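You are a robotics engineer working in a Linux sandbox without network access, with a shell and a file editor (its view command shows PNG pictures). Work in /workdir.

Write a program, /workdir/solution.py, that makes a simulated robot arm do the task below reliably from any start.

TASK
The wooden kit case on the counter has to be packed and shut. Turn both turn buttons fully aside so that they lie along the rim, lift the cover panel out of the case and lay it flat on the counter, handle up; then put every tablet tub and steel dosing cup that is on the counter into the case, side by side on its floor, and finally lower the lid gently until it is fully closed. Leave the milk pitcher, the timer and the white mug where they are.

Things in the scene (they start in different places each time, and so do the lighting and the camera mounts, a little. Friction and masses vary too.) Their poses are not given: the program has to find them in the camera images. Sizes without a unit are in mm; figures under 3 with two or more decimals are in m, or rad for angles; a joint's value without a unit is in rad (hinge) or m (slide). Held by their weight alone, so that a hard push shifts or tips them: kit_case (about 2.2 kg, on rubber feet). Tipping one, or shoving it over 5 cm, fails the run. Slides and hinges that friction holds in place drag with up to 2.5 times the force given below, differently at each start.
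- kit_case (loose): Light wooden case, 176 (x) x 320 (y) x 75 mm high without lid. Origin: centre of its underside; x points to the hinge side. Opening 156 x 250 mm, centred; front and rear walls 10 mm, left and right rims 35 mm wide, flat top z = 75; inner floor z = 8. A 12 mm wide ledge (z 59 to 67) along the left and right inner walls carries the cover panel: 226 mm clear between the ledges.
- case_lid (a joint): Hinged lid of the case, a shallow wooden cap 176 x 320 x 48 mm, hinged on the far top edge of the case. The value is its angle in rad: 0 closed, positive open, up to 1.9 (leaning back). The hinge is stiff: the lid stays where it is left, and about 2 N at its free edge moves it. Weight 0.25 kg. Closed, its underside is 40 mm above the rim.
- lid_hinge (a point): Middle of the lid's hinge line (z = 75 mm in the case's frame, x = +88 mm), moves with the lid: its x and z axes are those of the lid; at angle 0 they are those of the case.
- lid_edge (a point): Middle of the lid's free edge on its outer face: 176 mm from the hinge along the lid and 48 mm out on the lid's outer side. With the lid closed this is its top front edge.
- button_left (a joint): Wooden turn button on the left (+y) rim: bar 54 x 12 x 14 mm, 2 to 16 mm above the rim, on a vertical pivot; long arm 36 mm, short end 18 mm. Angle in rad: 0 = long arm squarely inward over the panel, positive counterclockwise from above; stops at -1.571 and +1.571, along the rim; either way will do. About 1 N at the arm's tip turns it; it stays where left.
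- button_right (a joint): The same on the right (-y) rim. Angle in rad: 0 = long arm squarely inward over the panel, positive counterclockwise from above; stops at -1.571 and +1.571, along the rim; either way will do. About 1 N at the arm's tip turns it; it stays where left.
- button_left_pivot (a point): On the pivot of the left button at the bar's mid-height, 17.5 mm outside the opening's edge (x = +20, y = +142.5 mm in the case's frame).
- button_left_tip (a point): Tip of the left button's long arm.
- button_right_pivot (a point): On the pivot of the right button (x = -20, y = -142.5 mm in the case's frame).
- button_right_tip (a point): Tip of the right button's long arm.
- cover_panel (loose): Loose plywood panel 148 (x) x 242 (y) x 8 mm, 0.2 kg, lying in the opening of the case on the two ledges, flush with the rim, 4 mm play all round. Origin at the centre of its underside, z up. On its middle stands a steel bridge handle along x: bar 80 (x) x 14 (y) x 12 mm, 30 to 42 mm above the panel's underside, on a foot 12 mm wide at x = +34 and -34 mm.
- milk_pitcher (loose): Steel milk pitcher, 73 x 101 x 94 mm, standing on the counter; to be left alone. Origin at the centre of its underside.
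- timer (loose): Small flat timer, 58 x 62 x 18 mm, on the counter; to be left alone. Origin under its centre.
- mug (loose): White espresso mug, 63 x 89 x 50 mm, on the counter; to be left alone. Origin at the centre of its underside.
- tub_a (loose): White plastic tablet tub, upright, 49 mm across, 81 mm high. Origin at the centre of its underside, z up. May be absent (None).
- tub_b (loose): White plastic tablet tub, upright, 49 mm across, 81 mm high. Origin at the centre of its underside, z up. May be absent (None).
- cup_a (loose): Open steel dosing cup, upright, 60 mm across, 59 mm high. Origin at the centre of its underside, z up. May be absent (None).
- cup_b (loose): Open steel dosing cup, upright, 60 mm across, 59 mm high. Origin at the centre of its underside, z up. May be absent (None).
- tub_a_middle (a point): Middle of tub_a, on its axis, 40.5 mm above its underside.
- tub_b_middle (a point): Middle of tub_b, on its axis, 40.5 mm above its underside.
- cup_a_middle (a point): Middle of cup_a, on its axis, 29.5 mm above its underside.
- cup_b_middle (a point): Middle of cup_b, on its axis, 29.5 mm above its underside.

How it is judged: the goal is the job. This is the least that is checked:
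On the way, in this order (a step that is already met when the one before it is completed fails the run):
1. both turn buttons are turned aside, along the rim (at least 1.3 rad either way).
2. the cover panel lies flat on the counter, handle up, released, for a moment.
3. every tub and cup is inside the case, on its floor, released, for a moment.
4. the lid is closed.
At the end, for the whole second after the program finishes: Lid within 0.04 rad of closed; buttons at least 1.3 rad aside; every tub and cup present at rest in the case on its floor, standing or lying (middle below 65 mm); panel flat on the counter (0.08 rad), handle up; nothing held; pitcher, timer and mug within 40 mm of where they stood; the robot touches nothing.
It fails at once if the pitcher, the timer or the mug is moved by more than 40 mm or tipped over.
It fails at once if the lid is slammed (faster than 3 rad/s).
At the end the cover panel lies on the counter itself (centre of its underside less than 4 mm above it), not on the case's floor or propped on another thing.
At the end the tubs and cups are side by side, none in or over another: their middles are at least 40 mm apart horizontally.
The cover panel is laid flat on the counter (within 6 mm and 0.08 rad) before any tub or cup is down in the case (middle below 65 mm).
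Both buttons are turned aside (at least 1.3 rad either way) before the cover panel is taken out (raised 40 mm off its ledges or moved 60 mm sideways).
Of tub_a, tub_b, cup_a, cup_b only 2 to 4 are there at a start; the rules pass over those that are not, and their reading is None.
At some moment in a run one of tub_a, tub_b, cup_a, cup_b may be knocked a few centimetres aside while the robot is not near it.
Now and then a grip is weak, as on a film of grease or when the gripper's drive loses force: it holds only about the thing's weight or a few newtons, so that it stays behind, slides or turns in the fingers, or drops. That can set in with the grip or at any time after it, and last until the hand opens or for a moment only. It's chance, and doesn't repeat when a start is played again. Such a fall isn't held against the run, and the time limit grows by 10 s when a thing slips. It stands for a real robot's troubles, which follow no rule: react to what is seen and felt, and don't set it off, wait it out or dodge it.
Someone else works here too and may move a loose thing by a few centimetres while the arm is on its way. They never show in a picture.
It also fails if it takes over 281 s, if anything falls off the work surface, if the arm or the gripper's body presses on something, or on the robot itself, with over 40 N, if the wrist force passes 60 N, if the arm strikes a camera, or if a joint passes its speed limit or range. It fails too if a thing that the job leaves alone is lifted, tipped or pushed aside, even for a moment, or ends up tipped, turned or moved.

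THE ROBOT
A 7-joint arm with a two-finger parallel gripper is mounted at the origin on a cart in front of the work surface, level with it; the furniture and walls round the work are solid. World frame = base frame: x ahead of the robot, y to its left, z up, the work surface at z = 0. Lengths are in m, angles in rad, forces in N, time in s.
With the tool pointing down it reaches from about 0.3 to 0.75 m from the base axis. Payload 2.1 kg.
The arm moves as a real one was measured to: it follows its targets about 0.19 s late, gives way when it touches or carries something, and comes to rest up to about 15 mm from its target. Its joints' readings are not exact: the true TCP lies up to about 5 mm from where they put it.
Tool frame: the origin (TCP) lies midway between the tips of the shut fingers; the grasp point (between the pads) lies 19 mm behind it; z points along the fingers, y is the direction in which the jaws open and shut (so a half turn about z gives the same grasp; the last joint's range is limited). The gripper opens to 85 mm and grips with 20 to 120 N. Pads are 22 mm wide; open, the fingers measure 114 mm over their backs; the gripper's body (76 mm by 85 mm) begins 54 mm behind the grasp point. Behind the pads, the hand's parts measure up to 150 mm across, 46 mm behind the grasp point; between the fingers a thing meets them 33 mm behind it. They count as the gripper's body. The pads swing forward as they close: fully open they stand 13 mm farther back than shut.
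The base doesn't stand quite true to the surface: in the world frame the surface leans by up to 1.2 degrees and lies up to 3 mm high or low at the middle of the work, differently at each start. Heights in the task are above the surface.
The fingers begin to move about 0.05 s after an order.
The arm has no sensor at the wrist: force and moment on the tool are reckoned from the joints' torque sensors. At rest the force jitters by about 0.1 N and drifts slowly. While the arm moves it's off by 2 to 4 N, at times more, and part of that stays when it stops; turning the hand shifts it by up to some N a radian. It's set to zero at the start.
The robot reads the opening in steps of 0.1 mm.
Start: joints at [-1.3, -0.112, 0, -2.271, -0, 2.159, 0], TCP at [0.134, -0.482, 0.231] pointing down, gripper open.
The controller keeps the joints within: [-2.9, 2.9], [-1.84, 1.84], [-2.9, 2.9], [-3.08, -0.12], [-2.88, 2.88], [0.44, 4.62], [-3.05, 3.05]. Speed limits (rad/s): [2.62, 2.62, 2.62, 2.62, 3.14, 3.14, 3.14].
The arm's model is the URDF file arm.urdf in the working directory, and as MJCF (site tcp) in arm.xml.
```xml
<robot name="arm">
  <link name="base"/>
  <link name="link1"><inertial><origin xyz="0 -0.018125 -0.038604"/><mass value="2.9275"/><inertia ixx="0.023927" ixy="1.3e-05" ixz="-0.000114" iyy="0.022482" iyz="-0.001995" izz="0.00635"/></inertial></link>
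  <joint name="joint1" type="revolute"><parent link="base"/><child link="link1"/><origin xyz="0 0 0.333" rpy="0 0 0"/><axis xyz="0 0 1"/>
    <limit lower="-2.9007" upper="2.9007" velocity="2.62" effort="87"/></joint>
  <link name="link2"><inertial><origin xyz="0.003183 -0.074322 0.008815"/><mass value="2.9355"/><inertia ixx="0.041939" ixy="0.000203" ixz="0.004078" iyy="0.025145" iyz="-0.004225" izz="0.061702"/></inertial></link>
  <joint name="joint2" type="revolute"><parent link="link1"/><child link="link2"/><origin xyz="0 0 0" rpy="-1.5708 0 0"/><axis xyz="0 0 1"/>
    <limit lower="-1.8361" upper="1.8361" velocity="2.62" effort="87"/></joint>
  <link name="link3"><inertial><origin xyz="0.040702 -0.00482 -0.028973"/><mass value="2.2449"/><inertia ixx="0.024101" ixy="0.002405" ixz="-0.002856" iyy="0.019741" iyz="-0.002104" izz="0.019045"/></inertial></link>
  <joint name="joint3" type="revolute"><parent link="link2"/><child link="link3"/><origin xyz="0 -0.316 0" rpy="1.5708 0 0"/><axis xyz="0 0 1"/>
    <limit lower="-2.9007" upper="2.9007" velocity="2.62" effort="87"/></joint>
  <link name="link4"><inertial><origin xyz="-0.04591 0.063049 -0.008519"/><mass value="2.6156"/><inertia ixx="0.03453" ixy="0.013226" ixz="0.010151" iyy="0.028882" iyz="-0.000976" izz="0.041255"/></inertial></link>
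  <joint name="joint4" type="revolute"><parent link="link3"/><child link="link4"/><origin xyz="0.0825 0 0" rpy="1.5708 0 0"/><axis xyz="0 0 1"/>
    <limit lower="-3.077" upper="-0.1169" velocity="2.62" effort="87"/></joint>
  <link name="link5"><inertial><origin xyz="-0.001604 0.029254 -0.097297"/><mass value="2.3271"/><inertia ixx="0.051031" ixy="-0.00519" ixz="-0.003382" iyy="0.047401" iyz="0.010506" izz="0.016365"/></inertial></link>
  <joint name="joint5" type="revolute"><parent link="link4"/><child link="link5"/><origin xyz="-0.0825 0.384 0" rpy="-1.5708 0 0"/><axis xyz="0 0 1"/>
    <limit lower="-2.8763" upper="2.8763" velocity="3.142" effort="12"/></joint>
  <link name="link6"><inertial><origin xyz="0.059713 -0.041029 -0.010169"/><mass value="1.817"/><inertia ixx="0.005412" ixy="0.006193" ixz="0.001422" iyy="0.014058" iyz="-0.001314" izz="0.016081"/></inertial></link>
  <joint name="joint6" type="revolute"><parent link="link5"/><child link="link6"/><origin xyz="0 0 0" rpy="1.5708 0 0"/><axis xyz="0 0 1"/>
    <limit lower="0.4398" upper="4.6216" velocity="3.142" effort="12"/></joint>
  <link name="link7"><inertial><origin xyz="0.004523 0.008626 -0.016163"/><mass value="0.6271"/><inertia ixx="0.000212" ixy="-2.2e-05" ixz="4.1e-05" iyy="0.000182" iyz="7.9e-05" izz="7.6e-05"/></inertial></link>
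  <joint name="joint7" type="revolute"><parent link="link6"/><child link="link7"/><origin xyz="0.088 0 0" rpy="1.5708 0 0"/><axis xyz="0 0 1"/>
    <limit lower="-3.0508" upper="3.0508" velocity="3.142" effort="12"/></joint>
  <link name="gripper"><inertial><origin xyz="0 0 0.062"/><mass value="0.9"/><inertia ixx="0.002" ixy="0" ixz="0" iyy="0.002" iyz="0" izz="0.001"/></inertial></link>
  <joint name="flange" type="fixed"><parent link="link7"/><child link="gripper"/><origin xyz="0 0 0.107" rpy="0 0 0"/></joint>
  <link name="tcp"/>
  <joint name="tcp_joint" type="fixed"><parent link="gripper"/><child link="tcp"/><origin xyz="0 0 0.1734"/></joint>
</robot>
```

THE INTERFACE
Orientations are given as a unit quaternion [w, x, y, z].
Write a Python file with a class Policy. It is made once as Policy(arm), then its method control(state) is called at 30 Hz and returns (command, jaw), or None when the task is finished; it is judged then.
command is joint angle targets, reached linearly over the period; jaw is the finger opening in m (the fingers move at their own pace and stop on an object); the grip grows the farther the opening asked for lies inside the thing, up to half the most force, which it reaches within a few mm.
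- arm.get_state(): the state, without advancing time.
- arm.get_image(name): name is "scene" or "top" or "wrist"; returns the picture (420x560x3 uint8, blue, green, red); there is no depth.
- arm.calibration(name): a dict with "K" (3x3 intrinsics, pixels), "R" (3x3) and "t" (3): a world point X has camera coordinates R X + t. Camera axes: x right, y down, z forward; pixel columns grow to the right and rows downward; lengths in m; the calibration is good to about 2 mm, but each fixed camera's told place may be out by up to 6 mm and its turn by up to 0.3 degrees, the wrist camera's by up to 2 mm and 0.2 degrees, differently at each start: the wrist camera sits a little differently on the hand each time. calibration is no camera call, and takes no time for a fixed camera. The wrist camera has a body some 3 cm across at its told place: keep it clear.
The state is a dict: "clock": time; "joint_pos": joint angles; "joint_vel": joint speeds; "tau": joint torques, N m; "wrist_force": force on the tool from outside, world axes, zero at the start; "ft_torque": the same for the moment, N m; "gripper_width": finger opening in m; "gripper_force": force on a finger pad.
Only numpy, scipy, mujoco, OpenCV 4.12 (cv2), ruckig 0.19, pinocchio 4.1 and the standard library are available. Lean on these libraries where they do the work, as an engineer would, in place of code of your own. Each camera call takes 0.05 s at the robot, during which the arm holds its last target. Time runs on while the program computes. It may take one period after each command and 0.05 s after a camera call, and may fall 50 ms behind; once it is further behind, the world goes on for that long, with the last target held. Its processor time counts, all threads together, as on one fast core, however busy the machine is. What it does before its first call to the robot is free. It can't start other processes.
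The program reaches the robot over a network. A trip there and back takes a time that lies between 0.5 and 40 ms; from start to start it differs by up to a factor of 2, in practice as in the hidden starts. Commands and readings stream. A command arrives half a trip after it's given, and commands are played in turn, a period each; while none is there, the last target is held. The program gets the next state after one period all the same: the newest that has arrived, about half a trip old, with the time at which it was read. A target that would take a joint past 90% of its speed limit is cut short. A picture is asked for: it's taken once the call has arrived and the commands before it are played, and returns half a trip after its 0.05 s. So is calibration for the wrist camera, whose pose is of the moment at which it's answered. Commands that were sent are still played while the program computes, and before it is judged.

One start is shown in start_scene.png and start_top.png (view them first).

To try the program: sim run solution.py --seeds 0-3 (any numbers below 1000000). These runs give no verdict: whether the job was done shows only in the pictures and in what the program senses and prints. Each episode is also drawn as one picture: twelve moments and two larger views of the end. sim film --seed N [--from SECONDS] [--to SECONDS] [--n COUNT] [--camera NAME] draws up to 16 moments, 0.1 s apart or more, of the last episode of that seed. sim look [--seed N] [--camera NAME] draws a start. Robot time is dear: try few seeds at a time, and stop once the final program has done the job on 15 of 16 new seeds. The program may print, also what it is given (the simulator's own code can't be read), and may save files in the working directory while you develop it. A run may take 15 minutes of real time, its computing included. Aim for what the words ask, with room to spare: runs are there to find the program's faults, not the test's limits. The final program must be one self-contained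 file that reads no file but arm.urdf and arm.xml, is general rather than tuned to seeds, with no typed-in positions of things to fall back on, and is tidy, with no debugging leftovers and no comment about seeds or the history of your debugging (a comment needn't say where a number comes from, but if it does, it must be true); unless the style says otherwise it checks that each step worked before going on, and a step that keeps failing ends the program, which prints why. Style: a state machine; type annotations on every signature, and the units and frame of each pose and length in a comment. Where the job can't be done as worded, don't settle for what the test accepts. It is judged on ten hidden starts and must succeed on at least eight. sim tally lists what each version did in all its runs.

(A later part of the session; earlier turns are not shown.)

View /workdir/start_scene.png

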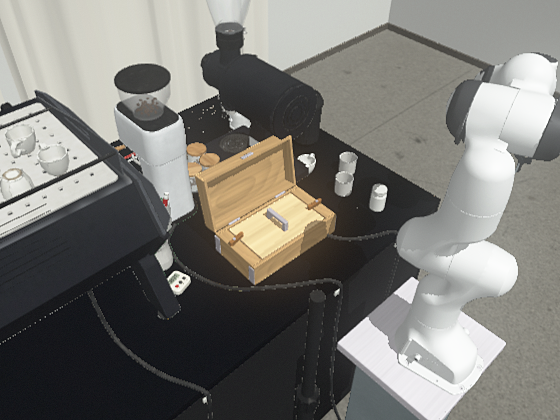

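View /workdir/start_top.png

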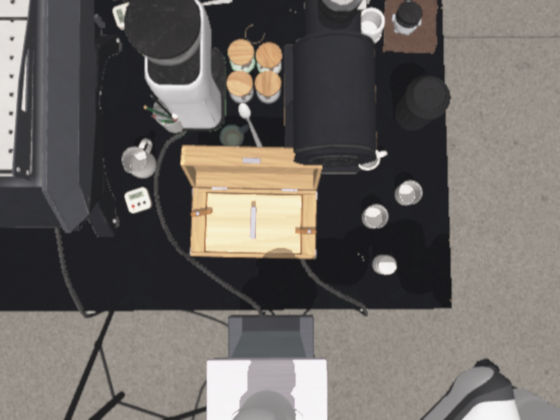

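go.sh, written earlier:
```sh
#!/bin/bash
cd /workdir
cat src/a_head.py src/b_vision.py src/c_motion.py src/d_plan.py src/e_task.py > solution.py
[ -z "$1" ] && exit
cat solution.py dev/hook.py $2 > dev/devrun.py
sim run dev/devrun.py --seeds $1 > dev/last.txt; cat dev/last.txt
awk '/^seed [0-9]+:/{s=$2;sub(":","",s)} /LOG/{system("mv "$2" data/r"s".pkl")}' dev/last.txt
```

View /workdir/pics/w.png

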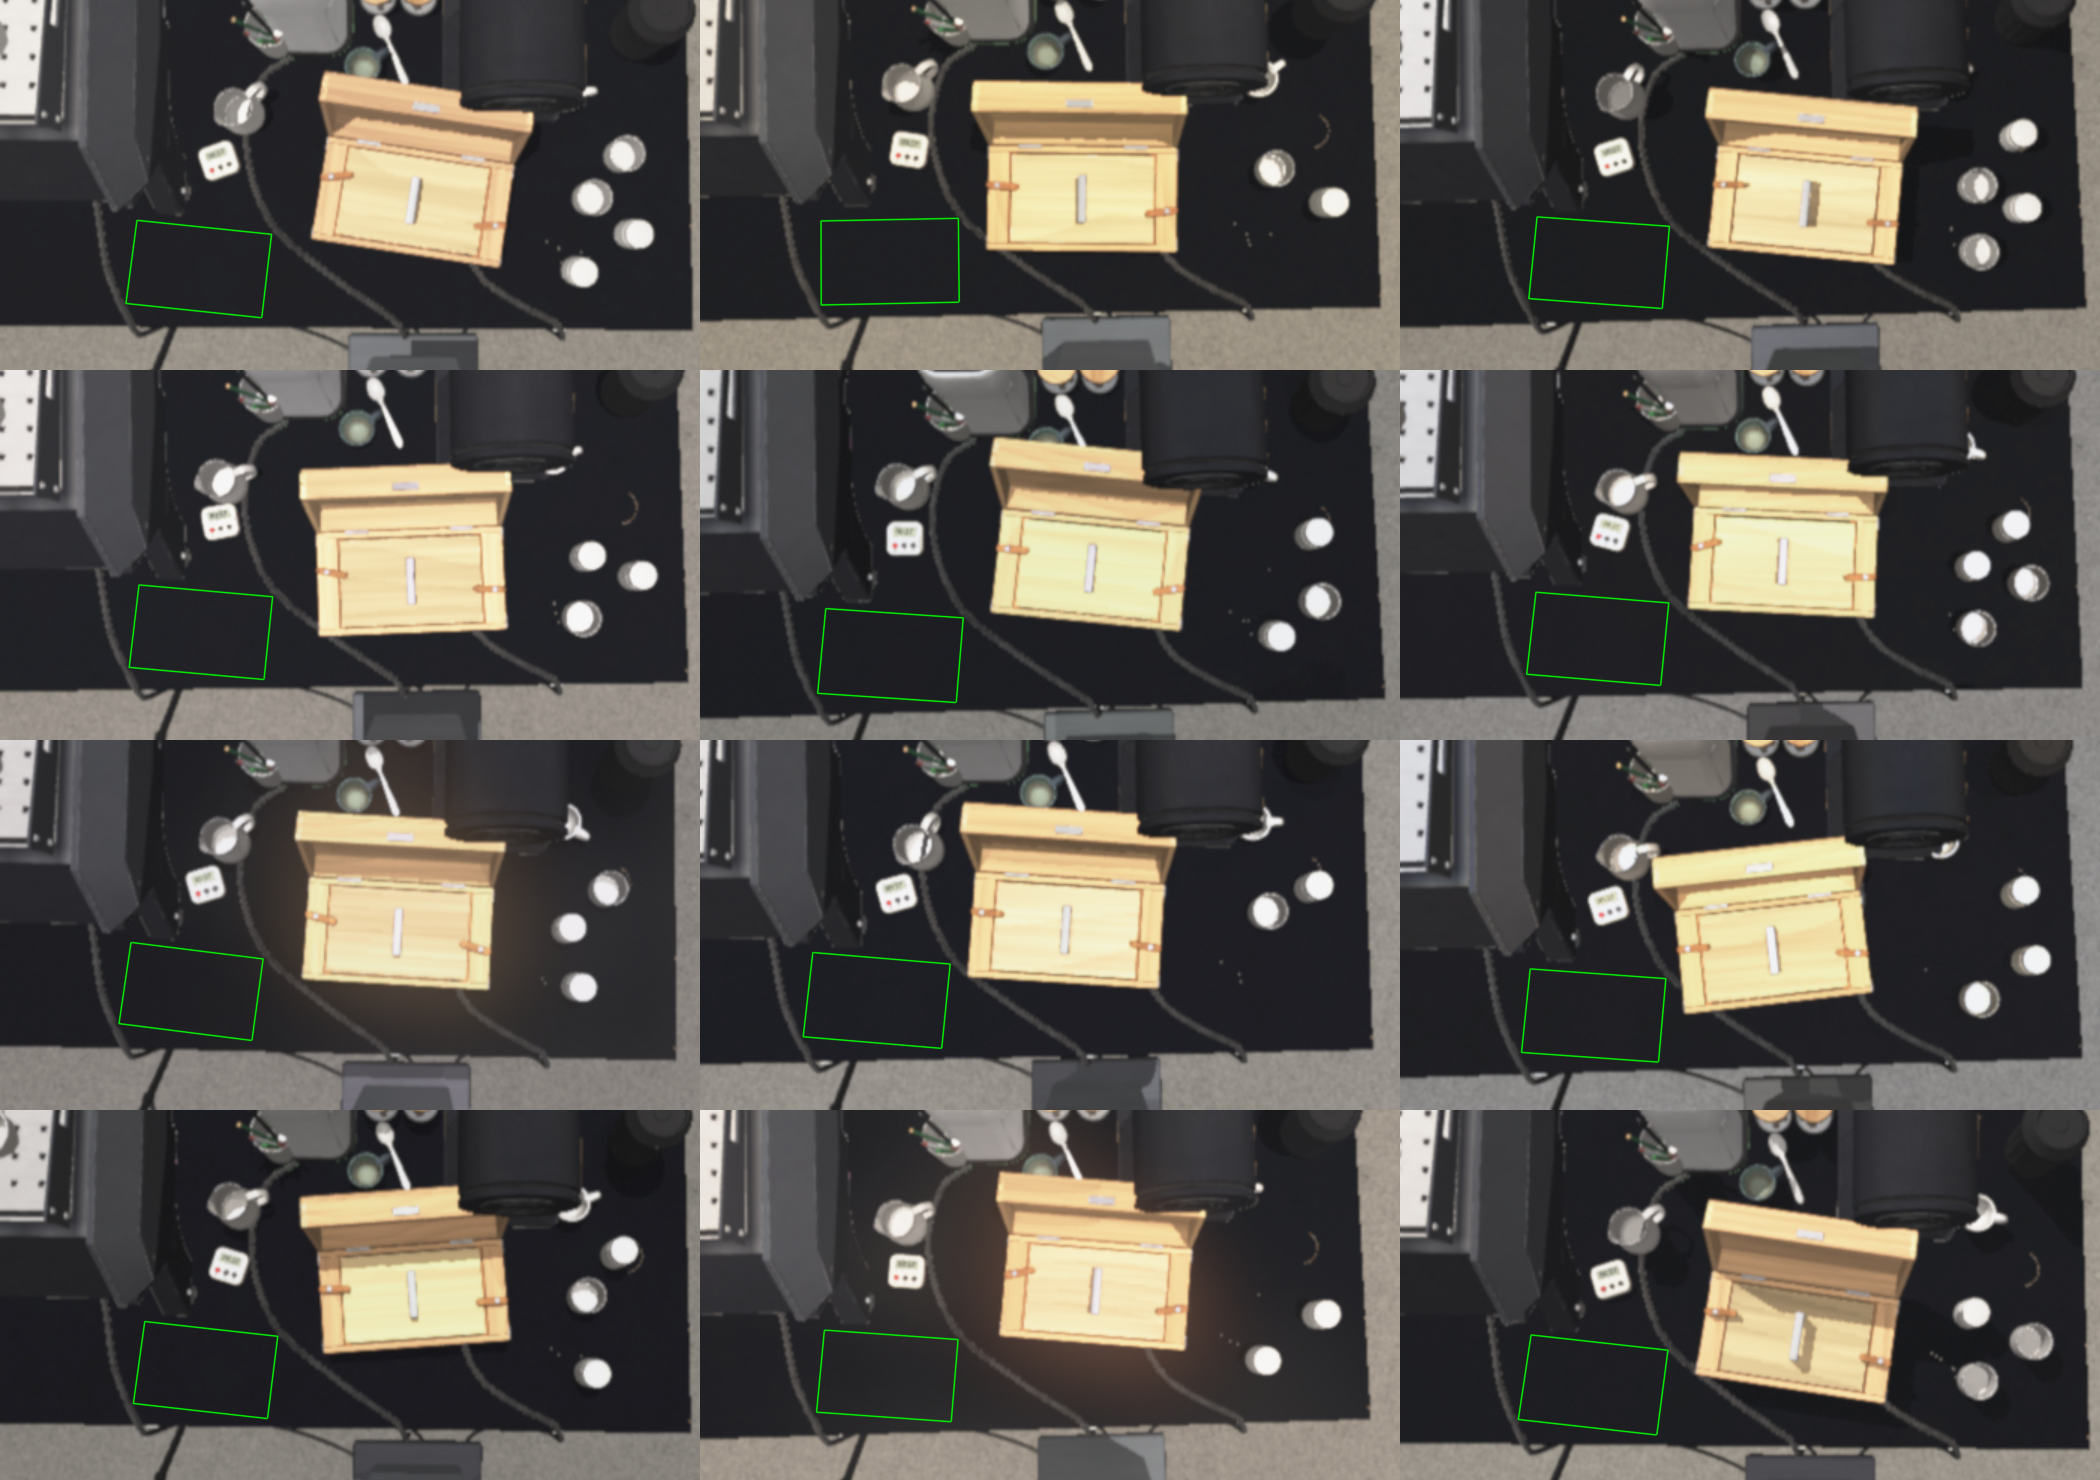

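```bash
cd /workdir; cat > dev/ed.py <<'E'
def ed(fn,*pairs):
    s=open('/workdir/src/'+fn).read()
    for a,b in pairs:
        if isinstance(a,tuple):
            i=s.index(a[0]);j=s.index(a[1],i);s=s[:i]+b+s[j:]
        else:
            assert s.count(a)>=1,a
            s=s.replace(a,b)
    open('/workdir/src/'+fn,'w').write(s)
E
PYTHONPATH=dev python3 - <<'E'
from ed import ed
ed('b_vision.py',(('def identify(','def identify_propped'),'''def fit_resting(kind: Kind, views: Sequence[View], pixel: Array, ground: float,
                lying_yaw: float | None = None) -> Item:
    """Fit a thing to the pale patch at a pixel of the first view: it stands on a surface at world
    height `ground` (m), or lies on it with its axis near `lying_yaw` (rad)."""
    if lying_yaw is None:
        pose = np.r_[views[0].lift(pixel, ground + kind.height / 2), 0.0, 0.0, 0.0]
    else:
        pose = np.r_[views[0].lift(pixel, ground + kind.radius), 0.0, np.pi / 2, lying_yaw]
    spread = [0.02, 0.02, 0.0015, 0, 0, 0 if lying_yaw is None else 0.5]
    return fit_item(Item(kind, pose, 0.0), spread, views, 0.016)


def identify(views: Sequence[View], pixel: Array, ground: float) -> Item:
    """The tub or cup, standing or else lying, that best explains a patch; see `fit_resting`."""
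    fits = [fit_resting(kind, views, pixel, ground) for kind in (TUB, CUP)]
    if max(item.score for item in fits) < 0.8:
        fits += [fit_resting(kind, views, pixel, ground, yaw)
                 for kind in (TUB, CUP) for yaw in np.arange(4) * np.pi / 4]
    return max(fits, key=lambda item: item.score)


'''))
ed('e_task.py',
('''        return [patch for patch in found if np.hypot(*patch[1][:2]) < REACH]
''','''        return [patch for patch in found if self.reachable(patch[1])]

    def reachable(self, point: Array) -> bool:
        """Whether a world point (m) is ahead of the robot, within reach, and not behind the lid."""
        x, y, _ = to_local(self.case.pose, point)
        behind = x > CASE_HALF[0] and abs(y) < CASE_HALF[1]
        return point[0] > NEAR and np.hypot(*point[:2]) < REACH and not behind
'''),
("REACH = 0.79                # m from the base axis, beyond which nothing is sought","NEAR, REACH = 0.25, 0.79    # m from the base axis: things are sought this far ahead, and no farther"),
('''        """Whether a world point (m) is on one of the things to be left alone."""
''','''        """Whether a world point (m) is on the laid panel or on a thing to be left alone."""
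        if np.all(np.abs(to_local(self.panel, point)[:2]) < PANEL_HALF + 0.01):
            return True
'''),
("if item.kind is not MUG and item.score > LIKELY]","if item.score > LIKELY]"),
(('''        for solid in case_solids(np.r_[self.case.pose, self.case.lid]):
            scene.hide(solid)
        items, self.others''','''                else:
                    self.others'''),'''        items, self.others = [], []
        for pixel, point, radius in self.patches(top):
            if not self.case.surrounds(point):
                item = max((fit_resting(kind, [top], pixel, 0.0) for kind in (TUB, CUP)),
                           key=lambda item: item.score)
                if item.score > SURE:
                    items.append(item)
'''),
("item.score < 0.7 or item.kind is MUG for","item.score < 0.7 for"),
("item.score > 0.7 and item.kind is not MUG else","item.score > 0.7 else"),
('''        if misplaced or loose:
''','''        if len(self.stowed) >= self.wanted:
            loose = [item for item in loose if item.score > 0.7]
        if misplaced or loose:
'''),
('''            item = next((one for one in seen if one.kind is not MUG and one.score > LIKELY), None)
''','''            item = next((one for one in seen if one.score > LIKELY and not self.is_mug(view, one)), None)
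'''),
('''    def held_pose''','''    def is_mug(self, view: View, item: Item) -> bool:
        """Whether the mug's taper fits a wrist picture better than the item taken to be there."""
        mug = fit_resting(MUG, [view], view.project(item.pose[:3]), self.ground(item.pose))
        return item.score < 0.9 and mug.score > item.score + 0.05

    def held_pose'''))
E
time dev/go.sh 0
```

```text
seed 0: ran (42.27 s, 0.71 s of it while the program computed)
  peaks (forces smoothed over 0.04 s; joint_speed as a share of its limit): {'wrist_N': 15.91, 'joint_speed': 0.37}
  printed:
       3.1 s  found the case and cup, cup, tub, tub
      11.4 s  TURN_BUTTONS: bumped into something
      23.7 s  buttons at 1.57 and 1.57 rad
      36.6 s  the panel lies flat on the counter
    Traceback (most recent call last):
      File "/workdir/dev/devrun.py", line 1324, in control
        try: r=_ctl(self,st)
               ~~~~^^^^^^^^^
      File "/workdir/dev/devrun.py", line 857, in control
        next(self.machine)
        ~~~~^^^^^^^^^^^^^^
      File "/workdir/dev/devrun.py", line 872, in run
        state = yield from handlers[state]()
                ^^^^^^^^^^^^^^^^^^^^^^^^^^^^
      File "/workdir/dev/devrun.py", line 1193, in pick_item
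        item = next((one for one in seen if one.score > LIKELY and not self.is_mug(view, one)), None)
      File "/workdir/dev/devrun.py", line 1193, in <genexpr>
        item = next((one for one in seen if one.score > LIKELY and not self.is_mug(view, one)), None)
                                                                       ~~~~~~~~~~~^^^^^^^^^^^
      File "/workdir/dev/devrun.py", line 952, in is_mug
        mug = fit_resting(MUG, [view], view.project(item.pose[:3]), self.ground(item.pose))
                                                                    ~~~~~~~~~~~^^^^^^^^^^^
      File "/workdir/dev/devrun.py", line 920, in ground
        return self.case.counter_z(point) + (FLOOR_Z if self.case.surrounds(point) else 0.0)
                                                        ~~~~~~~~~~~~~~~~~~~^^^^^^^
      File "/workdir/dev/devrun.py", line 143, in surrounds
        return bool(np.all(np.abs(to_local(self.pose, point)[:2]) < CASE_HALF))
                                  ~~~~~~~~^^^^^^^^^^^^^^^^^^
      File "/workdir/dev/devrun.py", line 68, in to_local
        return (points - pose[:3]) @ rotation(pose)
                ~~~~~~~^~~~~~~~~~
    ValueError: operands could not be broadcast together with shapes (6,) (3,) 
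    LOG /workdir/data/run_2883825867.pkl
seed 0 drawn, picture: /workdir/pics/film_21_0.png
1 run

real	0m43.780s
user	0m0.043s
sys	0m0.003s
```

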